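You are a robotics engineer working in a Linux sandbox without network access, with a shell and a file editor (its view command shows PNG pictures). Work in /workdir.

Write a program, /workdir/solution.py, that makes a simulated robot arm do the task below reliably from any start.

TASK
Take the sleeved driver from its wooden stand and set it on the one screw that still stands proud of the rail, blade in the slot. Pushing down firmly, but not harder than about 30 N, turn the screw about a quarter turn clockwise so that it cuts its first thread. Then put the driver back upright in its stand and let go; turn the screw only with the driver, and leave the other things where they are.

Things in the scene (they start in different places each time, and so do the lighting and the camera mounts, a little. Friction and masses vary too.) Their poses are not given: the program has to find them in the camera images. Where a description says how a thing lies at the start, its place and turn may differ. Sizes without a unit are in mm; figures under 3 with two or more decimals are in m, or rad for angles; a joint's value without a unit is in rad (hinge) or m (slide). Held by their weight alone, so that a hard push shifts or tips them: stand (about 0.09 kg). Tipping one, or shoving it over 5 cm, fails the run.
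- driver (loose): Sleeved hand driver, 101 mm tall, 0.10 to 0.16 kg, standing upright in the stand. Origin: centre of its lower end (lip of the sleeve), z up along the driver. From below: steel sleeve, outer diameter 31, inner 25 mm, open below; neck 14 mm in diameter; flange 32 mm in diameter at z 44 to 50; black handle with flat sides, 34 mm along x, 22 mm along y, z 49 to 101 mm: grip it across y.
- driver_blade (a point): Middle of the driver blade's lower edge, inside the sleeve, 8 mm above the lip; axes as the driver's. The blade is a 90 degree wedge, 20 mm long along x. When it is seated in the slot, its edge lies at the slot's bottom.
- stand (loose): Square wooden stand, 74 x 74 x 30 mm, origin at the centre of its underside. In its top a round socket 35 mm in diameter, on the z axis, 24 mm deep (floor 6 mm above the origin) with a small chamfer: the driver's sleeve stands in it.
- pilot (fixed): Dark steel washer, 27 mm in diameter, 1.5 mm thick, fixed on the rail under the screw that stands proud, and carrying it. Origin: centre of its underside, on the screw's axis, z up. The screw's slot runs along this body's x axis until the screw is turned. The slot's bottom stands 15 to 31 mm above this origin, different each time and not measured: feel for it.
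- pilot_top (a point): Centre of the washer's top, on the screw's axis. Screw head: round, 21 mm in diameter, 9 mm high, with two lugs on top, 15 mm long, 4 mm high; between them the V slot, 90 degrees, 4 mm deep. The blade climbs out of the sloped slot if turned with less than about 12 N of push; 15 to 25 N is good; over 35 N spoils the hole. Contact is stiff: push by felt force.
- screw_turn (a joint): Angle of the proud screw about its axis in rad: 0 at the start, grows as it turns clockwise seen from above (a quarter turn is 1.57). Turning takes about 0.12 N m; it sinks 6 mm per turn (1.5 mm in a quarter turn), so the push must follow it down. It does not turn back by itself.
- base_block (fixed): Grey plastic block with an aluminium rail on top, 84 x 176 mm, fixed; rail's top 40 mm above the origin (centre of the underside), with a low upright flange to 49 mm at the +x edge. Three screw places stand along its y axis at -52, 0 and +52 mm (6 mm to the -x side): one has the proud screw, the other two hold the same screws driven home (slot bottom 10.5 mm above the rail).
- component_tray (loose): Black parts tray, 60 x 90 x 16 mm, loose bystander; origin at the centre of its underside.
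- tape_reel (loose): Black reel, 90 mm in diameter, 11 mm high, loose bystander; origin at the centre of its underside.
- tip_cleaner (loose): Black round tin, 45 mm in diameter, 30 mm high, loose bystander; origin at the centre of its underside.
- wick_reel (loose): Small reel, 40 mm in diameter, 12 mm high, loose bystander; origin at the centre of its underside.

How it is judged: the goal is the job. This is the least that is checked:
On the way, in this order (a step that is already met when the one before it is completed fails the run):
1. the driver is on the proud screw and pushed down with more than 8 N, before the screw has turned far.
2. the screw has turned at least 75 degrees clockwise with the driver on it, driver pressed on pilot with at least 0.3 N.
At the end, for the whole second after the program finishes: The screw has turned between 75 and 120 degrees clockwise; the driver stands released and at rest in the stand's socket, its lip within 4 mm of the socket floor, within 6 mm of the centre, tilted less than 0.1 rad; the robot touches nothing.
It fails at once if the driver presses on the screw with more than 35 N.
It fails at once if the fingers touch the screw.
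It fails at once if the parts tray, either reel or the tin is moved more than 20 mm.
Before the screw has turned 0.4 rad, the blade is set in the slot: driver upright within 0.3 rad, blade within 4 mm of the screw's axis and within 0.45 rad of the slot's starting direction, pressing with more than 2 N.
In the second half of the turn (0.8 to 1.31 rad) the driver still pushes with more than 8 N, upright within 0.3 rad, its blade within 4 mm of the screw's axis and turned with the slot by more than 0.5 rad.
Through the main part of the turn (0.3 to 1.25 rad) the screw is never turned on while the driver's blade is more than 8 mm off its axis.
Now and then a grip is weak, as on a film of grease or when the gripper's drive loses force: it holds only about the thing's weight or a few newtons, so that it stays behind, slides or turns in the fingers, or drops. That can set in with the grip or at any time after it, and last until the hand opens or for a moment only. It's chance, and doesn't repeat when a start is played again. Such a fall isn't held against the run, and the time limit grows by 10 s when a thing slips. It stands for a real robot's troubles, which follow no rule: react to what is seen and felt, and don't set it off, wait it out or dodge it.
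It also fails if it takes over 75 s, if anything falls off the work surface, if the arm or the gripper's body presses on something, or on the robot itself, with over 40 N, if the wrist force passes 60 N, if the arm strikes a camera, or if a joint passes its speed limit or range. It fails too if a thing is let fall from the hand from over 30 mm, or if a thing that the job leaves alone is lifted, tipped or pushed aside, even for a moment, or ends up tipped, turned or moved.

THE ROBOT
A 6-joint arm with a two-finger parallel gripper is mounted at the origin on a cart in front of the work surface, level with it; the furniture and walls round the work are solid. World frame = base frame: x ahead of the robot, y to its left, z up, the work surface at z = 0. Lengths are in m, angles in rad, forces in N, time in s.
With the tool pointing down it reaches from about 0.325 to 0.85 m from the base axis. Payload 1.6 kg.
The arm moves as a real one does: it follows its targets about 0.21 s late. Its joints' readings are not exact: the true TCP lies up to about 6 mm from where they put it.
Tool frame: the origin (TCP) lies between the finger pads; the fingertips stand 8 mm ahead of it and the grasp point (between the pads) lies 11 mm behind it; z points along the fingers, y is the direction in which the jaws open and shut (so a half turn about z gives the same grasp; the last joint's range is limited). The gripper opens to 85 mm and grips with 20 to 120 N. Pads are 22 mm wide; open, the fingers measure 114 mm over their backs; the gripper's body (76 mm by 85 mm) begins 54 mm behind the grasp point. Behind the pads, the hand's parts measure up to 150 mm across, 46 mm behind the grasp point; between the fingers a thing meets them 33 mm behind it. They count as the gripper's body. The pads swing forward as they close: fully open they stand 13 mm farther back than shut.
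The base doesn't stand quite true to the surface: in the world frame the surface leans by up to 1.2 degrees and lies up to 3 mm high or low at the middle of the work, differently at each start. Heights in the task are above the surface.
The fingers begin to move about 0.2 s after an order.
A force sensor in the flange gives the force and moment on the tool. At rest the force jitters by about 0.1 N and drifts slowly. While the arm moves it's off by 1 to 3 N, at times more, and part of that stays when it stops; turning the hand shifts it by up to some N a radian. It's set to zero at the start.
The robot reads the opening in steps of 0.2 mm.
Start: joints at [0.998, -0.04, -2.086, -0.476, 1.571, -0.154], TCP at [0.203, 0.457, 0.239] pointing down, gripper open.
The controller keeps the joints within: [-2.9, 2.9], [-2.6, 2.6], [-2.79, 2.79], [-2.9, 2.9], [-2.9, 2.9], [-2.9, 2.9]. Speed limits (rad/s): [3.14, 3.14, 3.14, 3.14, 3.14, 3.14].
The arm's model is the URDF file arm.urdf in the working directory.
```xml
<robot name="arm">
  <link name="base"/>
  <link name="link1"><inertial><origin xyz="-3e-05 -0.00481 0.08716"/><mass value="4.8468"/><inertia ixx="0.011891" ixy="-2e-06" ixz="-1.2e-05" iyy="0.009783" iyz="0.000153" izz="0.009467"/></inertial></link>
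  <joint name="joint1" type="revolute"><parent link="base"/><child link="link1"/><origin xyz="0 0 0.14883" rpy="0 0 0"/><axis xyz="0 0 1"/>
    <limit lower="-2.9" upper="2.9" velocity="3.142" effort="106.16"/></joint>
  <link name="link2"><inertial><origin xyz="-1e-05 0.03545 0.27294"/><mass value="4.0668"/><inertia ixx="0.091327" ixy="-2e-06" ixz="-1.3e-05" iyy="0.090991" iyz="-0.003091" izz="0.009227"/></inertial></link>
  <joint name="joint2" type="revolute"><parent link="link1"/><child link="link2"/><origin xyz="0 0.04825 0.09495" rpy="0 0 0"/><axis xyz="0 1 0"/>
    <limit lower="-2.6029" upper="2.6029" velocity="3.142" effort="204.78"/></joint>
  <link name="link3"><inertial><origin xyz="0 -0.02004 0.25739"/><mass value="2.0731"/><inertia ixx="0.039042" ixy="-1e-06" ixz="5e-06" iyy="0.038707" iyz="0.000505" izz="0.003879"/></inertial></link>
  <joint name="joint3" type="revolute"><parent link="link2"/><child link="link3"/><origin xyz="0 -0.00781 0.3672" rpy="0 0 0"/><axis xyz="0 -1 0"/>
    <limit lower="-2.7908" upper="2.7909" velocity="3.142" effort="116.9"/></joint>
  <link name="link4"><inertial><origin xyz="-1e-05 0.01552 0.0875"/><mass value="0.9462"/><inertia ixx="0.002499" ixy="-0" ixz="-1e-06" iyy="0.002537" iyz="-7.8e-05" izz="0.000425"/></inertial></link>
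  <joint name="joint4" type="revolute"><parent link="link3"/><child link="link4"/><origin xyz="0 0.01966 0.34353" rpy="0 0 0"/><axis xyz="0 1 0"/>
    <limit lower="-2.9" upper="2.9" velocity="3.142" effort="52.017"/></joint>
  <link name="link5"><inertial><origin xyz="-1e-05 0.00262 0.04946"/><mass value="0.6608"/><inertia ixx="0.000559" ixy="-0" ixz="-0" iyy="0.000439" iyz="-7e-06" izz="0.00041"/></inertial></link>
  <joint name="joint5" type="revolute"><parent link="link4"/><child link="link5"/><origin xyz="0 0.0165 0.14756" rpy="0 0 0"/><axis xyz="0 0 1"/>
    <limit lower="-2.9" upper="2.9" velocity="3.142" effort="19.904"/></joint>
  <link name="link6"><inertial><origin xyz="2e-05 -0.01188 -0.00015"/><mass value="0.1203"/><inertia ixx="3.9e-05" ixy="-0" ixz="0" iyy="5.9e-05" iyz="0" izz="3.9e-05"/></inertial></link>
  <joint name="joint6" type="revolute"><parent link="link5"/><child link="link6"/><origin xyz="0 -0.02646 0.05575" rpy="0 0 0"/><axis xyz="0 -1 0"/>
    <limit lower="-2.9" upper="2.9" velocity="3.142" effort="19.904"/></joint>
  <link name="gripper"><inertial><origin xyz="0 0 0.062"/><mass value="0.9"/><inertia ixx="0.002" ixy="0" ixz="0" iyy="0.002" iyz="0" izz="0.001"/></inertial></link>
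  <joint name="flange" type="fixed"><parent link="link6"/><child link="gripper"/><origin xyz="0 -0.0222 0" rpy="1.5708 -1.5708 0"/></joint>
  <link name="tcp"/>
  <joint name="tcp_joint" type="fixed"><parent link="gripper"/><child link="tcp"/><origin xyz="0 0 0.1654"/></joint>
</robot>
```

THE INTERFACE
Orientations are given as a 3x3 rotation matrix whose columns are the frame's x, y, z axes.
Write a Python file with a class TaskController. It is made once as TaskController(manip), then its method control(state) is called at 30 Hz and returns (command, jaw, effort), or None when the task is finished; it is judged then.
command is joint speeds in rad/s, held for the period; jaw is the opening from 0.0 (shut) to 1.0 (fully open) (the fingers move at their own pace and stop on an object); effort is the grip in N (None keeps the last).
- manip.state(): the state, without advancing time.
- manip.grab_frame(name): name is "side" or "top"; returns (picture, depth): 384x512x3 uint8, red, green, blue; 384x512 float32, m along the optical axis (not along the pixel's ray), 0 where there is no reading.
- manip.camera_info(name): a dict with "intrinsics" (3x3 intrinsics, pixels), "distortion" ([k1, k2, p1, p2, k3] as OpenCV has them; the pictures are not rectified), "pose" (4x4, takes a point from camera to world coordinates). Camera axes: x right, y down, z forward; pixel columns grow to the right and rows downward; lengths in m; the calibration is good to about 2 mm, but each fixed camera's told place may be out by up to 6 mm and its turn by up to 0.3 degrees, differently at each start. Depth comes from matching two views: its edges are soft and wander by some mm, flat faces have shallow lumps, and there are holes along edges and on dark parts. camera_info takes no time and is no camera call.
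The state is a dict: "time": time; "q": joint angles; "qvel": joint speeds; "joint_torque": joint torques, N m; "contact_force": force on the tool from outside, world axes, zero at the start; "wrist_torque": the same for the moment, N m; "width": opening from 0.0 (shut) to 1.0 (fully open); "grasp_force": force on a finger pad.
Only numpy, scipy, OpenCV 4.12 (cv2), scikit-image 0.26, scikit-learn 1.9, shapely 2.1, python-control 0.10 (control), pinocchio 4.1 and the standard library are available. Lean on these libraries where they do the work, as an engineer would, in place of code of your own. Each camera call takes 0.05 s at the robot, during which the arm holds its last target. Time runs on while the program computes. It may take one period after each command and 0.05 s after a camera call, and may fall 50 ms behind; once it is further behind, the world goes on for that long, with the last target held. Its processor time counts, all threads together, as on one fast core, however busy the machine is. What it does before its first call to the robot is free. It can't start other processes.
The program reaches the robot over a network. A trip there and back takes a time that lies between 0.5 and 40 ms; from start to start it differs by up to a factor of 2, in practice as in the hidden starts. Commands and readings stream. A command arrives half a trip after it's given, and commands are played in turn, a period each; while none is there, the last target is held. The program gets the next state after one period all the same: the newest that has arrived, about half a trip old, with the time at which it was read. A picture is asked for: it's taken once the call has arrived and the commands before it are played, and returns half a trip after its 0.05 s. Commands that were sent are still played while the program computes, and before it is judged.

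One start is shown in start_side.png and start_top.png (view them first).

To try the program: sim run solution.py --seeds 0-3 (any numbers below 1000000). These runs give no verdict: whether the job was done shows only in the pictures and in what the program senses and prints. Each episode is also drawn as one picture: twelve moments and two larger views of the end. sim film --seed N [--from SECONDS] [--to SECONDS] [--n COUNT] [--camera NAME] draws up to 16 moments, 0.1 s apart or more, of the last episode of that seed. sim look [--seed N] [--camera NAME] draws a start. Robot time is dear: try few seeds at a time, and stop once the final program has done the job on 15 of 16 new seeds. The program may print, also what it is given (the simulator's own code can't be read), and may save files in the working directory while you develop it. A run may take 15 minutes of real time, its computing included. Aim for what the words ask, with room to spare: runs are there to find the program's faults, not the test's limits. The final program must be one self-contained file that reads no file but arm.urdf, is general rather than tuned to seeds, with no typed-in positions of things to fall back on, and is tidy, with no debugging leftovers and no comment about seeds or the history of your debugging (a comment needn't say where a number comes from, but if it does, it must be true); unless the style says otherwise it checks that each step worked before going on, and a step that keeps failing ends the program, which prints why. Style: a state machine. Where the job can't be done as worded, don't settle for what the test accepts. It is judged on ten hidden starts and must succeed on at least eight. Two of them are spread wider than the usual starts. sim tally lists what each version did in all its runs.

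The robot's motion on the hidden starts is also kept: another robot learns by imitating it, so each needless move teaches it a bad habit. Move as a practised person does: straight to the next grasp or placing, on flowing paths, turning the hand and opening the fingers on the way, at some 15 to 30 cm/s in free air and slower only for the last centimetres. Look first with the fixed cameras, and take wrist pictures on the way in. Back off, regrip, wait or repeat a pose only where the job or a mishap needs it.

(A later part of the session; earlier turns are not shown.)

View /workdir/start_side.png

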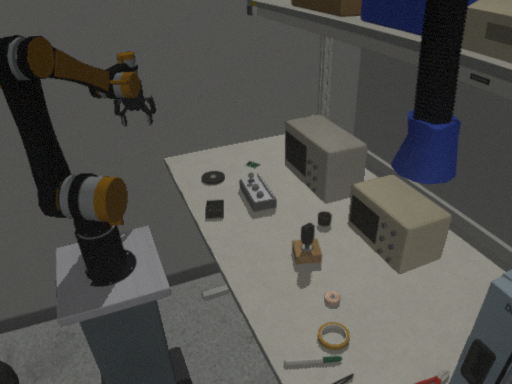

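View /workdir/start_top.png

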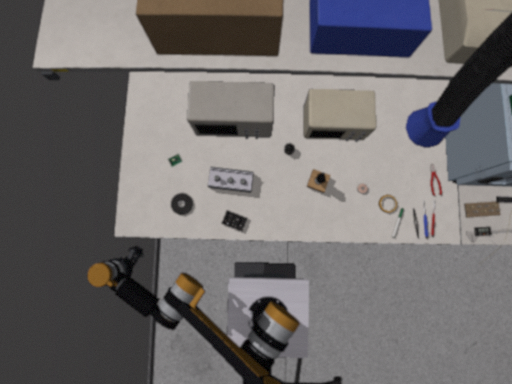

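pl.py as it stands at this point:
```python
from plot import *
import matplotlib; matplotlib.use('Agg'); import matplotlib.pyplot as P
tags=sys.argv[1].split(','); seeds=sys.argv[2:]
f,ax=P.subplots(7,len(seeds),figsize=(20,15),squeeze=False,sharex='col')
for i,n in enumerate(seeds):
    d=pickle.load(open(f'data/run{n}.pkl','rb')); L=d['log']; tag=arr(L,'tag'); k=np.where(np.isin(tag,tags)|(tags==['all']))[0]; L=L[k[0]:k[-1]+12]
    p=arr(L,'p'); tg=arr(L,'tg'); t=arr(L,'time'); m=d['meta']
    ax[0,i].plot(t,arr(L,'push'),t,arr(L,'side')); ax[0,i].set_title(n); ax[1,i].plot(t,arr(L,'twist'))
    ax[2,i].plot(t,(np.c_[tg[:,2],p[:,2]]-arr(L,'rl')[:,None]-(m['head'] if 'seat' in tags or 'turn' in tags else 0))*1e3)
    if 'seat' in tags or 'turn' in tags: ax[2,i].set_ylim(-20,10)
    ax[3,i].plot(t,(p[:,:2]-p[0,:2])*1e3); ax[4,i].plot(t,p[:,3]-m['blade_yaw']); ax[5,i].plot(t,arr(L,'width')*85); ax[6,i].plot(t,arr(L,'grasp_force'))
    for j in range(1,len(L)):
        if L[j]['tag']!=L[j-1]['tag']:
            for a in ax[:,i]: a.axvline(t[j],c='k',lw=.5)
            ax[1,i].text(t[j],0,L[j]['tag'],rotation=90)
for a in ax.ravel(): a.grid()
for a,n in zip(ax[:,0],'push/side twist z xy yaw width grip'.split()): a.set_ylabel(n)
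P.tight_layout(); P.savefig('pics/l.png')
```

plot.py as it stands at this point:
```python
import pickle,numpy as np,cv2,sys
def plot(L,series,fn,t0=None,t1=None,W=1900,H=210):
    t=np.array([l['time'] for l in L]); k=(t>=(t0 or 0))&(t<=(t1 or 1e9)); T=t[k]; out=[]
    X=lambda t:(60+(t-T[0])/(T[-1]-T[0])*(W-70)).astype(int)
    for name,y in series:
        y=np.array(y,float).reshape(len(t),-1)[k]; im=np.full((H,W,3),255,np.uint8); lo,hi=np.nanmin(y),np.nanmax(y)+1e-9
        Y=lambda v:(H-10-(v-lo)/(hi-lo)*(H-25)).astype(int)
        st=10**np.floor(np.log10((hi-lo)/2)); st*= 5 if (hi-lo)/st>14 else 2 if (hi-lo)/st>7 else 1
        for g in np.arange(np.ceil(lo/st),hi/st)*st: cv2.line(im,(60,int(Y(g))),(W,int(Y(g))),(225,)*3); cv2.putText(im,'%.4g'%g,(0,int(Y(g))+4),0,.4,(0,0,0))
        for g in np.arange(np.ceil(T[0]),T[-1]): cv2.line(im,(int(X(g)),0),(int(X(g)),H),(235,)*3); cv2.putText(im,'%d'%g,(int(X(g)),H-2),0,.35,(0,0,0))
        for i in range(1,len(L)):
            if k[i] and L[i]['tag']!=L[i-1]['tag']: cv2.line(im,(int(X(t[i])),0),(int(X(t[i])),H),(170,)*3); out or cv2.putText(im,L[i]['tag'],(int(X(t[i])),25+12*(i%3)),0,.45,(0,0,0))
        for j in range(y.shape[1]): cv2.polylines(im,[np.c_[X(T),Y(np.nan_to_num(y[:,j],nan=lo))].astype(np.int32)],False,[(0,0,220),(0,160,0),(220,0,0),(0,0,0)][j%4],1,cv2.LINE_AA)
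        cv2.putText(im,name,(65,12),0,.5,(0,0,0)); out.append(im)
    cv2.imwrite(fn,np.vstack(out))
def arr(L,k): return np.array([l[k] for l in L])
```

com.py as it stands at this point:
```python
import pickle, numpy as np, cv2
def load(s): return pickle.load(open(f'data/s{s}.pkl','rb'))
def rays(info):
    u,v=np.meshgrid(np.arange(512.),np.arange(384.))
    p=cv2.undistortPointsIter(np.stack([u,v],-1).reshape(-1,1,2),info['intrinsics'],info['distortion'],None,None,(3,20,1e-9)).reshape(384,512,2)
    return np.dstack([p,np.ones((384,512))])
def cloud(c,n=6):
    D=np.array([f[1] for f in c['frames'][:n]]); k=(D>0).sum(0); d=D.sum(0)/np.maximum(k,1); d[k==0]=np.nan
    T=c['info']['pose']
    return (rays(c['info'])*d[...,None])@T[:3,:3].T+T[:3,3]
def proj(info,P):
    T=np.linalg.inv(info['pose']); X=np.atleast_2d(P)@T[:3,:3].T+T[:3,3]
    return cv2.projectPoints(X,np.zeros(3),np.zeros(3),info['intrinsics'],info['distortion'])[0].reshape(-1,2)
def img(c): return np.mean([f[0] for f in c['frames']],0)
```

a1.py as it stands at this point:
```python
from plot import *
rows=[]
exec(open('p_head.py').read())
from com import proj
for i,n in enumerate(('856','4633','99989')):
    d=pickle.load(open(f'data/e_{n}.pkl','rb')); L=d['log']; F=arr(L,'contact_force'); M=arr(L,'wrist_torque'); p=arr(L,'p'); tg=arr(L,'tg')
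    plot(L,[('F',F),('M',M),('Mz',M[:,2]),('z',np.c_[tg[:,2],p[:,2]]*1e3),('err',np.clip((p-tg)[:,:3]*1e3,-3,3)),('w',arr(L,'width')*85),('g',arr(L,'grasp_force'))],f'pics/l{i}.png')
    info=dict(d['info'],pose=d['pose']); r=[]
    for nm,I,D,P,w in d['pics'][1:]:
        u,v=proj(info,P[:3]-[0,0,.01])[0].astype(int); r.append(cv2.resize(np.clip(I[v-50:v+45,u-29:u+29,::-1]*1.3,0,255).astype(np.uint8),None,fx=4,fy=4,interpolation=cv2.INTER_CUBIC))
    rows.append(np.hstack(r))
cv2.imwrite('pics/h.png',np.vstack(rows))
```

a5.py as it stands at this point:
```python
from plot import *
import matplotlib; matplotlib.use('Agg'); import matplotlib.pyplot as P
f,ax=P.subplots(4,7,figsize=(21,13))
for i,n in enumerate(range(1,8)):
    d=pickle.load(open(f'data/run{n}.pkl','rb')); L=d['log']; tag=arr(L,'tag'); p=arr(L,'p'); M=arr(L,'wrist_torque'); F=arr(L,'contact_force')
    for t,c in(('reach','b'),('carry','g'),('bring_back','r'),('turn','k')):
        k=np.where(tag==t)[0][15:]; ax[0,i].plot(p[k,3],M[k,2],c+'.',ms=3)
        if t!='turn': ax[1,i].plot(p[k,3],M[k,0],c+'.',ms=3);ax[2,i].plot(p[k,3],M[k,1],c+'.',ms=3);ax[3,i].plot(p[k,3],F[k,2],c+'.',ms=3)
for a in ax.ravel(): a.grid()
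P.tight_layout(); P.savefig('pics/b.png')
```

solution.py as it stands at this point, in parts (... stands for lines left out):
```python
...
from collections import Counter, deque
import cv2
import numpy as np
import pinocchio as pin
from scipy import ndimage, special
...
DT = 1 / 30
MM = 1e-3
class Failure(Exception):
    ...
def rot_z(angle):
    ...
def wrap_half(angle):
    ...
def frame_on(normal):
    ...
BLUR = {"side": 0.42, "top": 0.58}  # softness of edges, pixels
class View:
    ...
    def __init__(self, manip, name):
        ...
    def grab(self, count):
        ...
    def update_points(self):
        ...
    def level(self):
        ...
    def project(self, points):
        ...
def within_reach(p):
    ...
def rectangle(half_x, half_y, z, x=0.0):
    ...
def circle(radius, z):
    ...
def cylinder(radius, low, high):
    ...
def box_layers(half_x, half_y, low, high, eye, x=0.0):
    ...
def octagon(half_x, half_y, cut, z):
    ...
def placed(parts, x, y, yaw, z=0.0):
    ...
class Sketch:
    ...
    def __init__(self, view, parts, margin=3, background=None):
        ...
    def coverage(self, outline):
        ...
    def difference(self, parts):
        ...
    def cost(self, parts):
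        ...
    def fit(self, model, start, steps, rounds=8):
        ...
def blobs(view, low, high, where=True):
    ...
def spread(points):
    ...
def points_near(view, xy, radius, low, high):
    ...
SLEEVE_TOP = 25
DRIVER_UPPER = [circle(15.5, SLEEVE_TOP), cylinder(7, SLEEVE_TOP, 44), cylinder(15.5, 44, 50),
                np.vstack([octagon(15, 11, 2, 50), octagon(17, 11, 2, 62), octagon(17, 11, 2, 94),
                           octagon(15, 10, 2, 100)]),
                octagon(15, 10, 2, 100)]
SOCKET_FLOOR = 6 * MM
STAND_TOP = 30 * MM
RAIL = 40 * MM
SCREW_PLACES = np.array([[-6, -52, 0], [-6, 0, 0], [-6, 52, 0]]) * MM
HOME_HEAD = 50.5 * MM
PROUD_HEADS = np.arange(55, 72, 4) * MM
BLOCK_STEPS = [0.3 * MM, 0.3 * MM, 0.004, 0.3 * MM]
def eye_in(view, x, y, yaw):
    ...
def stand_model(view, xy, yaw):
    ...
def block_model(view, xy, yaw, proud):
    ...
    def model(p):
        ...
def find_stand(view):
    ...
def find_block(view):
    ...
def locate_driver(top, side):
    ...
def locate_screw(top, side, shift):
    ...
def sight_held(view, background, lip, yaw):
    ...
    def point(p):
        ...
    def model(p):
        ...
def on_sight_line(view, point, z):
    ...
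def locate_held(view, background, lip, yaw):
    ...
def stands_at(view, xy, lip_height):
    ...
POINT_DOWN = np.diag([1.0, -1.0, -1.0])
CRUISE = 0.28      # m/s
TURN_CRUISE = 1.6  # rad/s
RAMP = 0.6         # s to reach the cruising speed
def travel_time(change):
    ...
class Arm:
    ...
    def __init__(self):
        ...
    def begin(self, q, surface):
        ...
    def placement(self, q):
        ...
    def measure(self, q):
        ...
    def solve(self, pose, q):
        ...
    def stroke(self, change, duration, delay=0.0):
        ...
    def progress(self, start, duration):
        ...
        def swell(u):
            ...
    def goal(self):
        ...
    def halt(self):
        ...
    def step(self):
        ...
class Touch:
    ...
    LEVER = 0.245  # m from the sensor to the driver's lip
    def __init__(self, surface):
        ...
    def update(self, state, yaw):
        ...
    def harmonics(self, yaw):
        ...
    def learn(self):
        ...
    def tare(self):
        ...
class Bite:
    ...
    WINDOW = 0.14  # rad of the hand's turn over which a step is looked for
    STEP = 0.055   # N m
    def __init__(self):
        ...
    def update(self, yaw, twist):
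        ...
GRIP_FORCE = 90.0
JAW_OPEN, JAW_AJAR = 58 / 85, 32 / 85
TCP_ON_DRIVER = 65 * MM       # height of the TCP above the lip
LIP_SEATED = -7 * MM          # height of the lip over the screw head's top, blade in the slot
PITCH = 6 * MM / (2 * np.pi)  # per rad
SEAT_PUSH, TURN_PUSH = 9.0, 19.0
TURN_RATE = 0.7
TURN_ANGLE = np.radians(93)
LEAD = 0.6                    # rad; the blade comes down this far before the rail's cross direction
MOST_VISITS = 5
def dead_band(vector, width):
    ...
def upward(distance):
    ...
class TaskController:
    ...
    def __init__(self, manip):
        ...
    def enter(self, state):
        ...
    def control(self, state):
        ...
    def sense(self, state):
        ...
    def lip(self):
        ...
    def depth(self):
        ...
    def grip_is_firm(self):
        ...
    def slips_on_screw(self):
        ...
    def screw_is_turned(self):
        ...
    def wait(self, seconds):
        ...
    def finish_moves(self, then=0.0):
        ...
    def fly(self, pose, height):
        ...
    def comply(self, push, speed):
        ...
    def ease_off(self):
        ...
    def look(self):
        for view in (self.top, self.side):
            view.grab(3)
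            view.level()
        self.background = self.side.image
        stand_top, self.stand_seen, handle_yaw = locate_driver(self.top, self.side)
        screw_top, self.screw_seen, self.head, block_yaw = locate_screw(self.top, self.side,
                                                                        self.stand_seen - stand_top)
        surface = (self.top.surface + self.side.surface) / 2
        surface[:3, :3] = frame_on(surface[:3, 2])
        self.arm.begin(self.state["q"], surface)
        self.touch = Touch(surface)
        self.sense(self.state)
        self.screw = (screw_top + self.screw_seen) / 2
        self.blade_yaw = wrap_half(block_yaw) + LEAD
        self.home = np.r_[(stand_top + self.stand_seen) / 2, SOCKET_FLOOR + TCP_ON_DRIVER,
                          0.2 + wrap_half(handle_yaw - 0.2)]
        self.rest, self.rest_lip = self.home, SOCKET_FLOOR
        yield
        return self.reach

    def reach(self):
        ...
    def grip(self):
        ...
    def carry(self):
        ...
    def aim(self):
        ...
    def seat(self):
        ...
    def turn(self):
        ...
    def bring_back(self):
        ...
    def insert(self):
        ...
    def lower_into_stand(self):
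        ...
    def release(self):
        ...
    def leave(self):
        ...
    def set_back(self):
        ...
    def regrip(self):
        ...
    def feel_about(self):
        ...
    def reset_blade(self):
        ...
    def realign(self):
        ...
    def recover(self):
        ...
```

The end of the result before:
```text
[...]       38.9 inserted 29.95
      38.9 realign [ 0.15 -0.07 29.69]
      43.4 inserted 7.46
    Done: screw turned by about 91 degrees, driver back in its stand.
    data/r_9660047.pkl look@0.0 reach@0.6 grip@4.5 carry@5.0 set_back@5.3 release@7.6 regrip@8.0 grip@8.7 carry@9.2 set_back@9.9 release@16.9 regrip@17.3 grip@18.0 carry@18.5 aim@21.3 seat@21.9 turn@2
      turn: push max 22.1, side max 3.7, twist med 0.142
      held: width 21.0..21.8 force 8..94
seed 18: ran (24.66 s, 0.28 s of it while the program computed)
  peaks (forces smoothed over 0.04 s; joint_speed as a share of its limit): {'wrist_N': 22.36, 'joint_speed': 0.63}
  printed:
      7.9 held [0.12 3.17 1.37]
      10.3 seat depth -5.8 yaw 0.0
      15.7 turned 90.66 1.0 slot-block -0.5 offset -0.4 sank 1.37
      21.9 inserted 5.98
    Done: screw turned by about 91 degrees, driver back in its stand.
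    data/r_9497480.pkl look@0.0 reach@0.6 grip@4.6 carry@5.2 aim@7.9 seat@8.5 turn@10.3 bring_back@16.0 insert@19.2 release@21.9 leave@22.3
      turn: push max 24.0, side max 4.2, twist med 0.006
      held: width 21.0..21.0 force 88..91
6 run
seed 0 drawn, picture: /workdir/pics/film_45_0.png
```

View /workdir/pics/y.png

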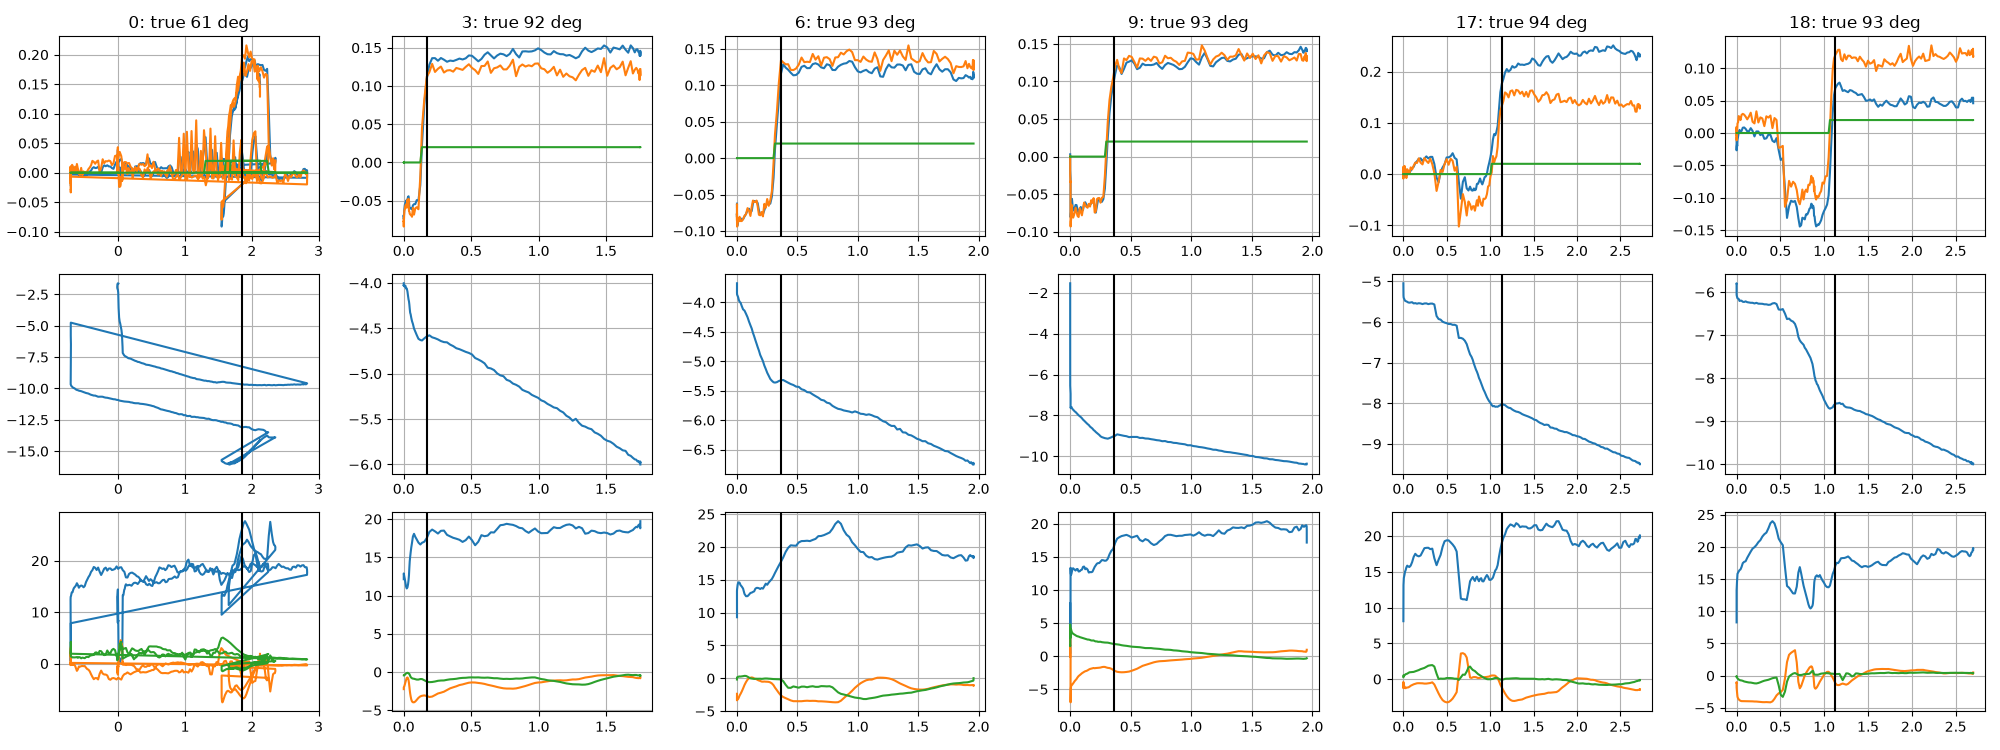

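```bash
cd /workdir; python3 pl.py seat,turn 0; cp pics/l.png pics/l0.png; python3 pl.py all 17; sim film --seed 0 --from 9 --to 16 --n 8
```

View /workdir/pics/l0.png

View /workdir/pics/l.png

```text
picture: /workdir/pics/part_1_0.png
```

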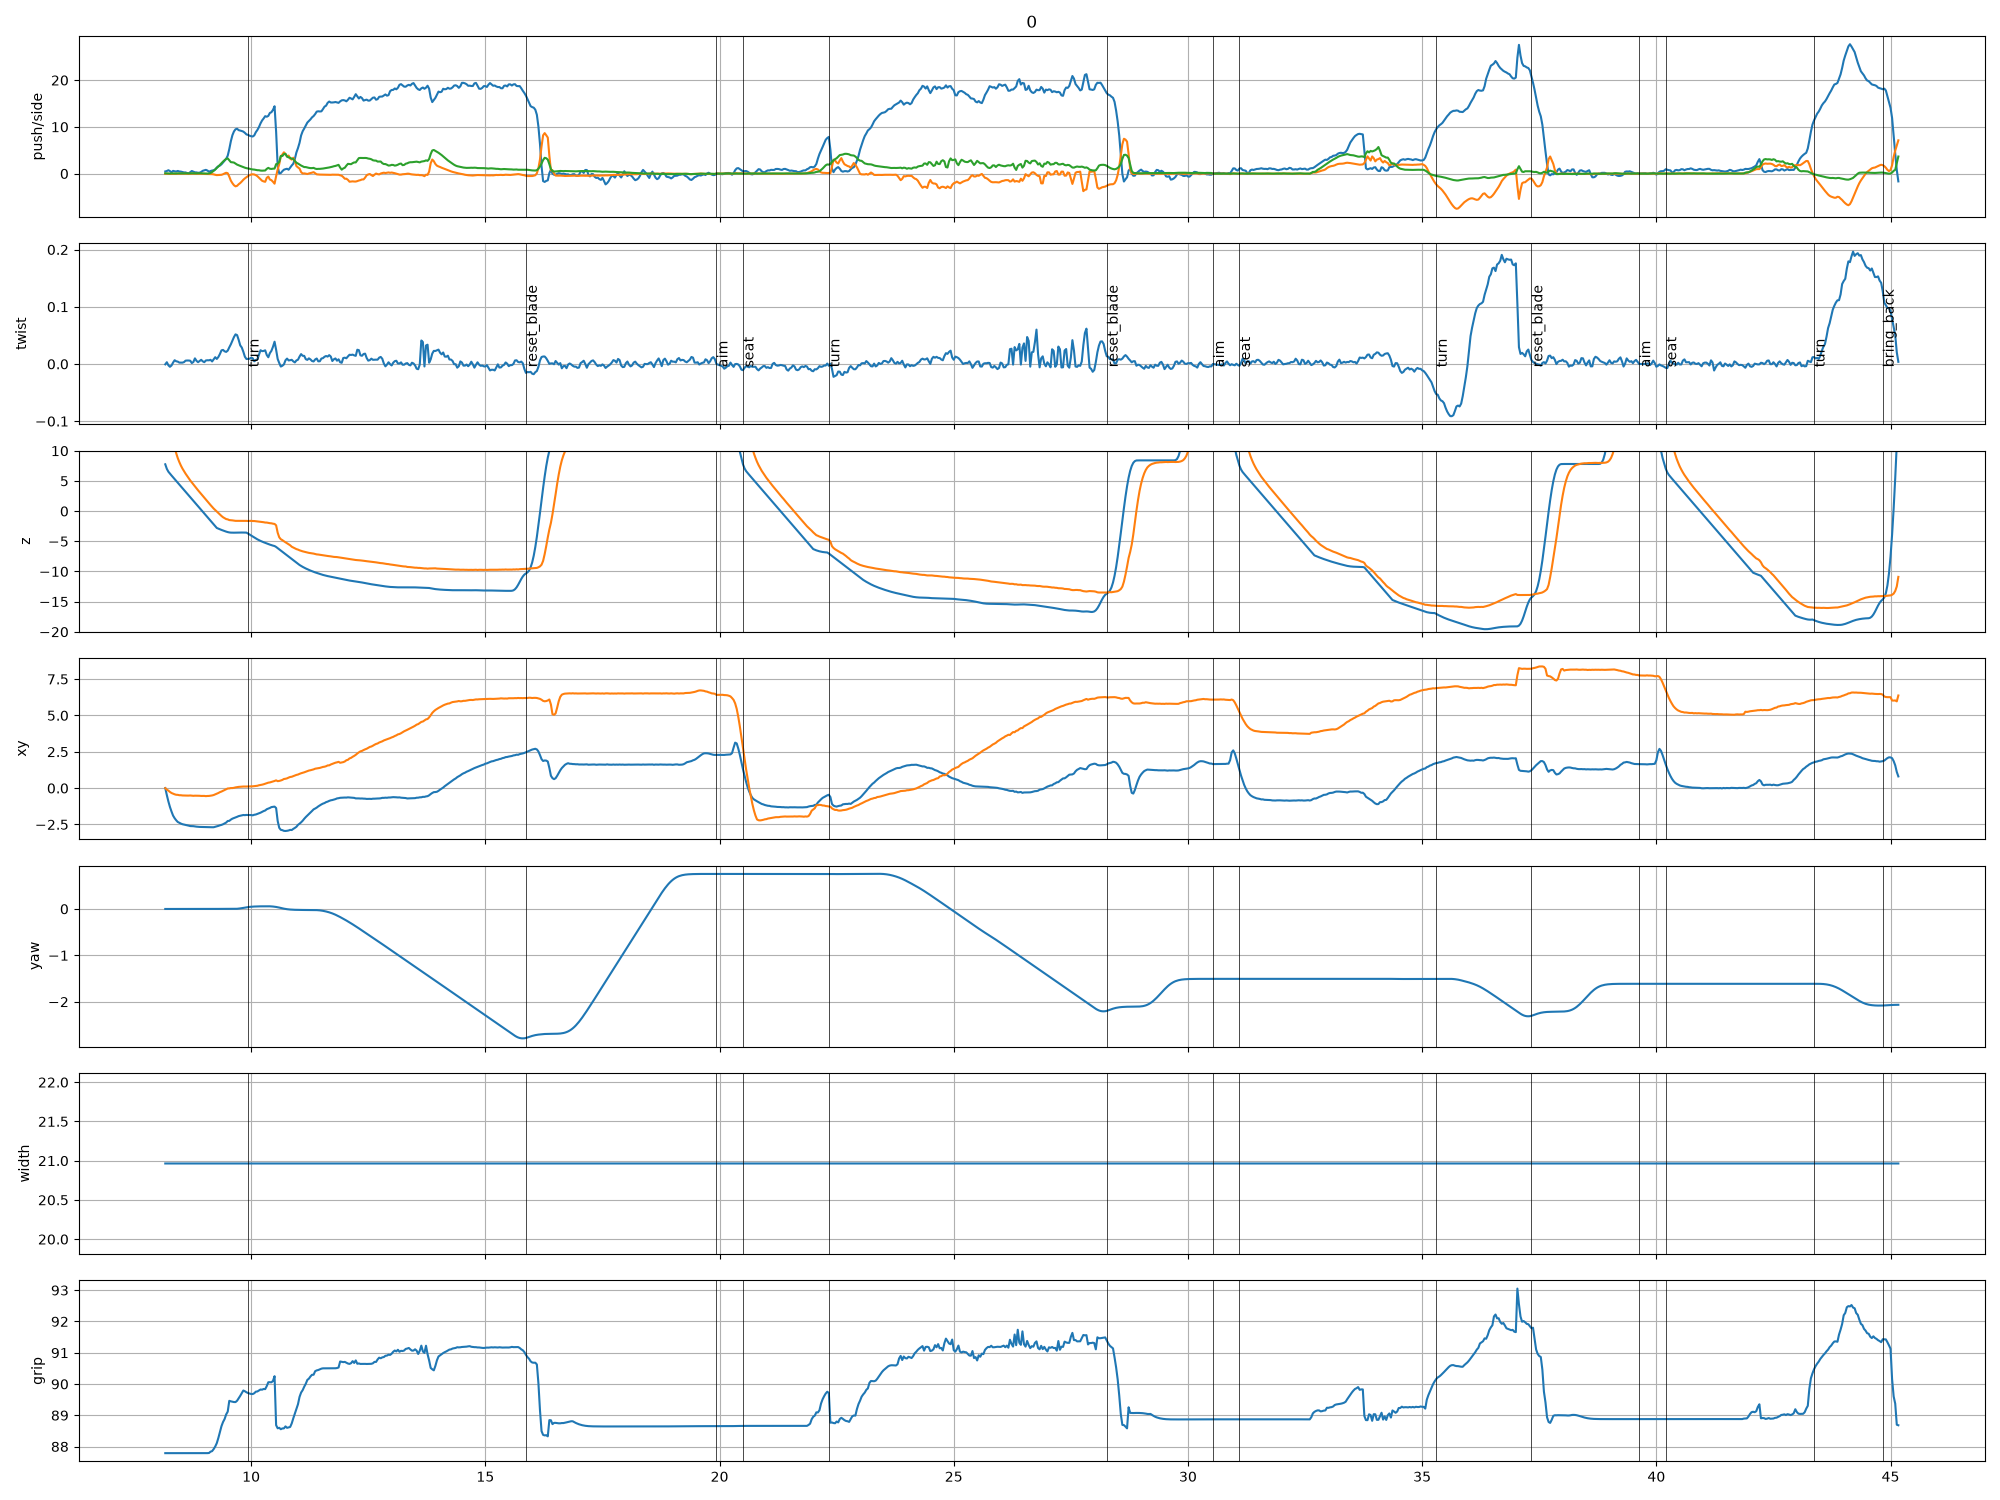

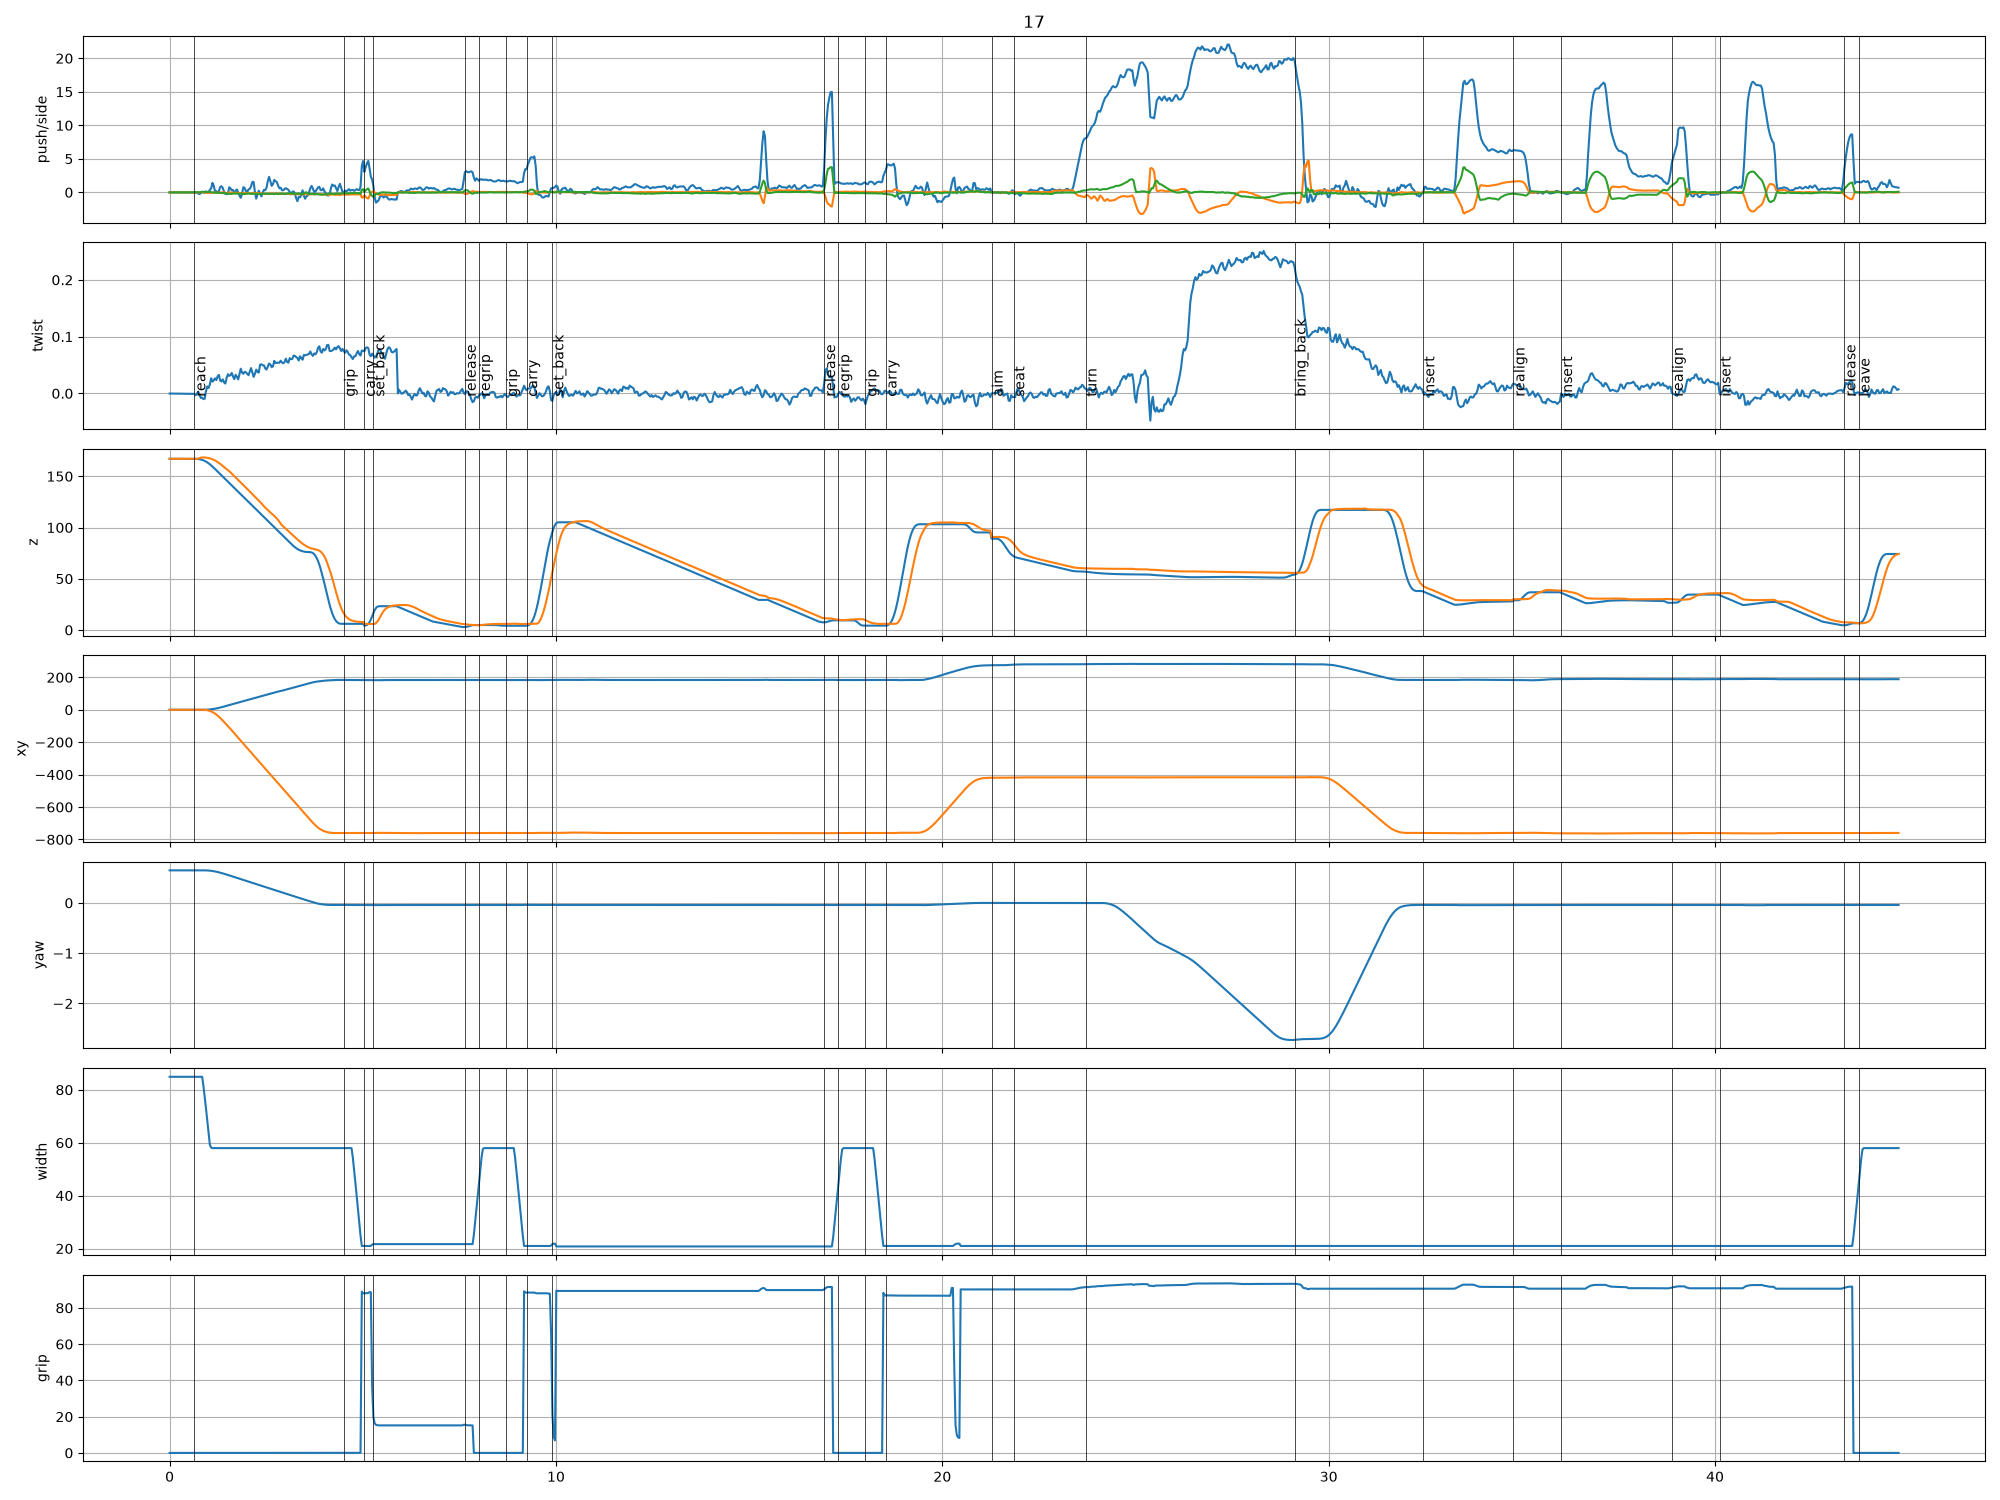

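```bash
cd /workdir; cat > a6.py <<'E'
from plot import *
from com import proj
import matplotlib; matplotlib.use('Agg'); import matplotlib.pyplot as P
d=pickle.load(open('data/run0.pkl','rb')); m=d['meta']; info=dict(d['info']['side'],pose=d['poses']['side']); u,v=proj(info,np.r_[m['screw_seen'],.07])[0].astype(int)
cv2.imwrite('pics/h.png',np.hstack([cv2.resize(np.clip(p[3][v-25:v+25,u-16:u+16,::-1].astype(float)*1.3,0,255).astype(np.uint8),None,fx=10,fy=10,interpolation=cv2.INTER_CUBIC) for p in d['pics'] if p[0]=='side']))
f,ax=P.subplots(4,3,figsize=(20,12))
for i,n in enumerate((0,9,18)):
    d=pickle.load(open(f'data/run{n}.pkl','rb')); L=[l for l in d['log'] if 9<l['time']<16.5]; t=arr(L,'time')
    ax[0,i].plot(t,arr(L,'wrist_torque')[:,2]); J=arr(L,'joint_torque'); ax[1,i].plot(t,J[:,5]); ax[2,i].plot(t,(arr(L,'p')-arr(L,'tg'))[:,3]); ax[3,i].plot(t,(arr(L,'p')[:,2]-arr(L,'rl')-d['meta']['head'])*1e3); ax[3,i].set_ylim(-11,0)
for a in ax.ravel(): a.grid()
P.tight_layout(); P.savefig('pics/b.png')
E
python3 a6.py
```

View /workdir/pics/h.png

View /workdir/pics/b.png

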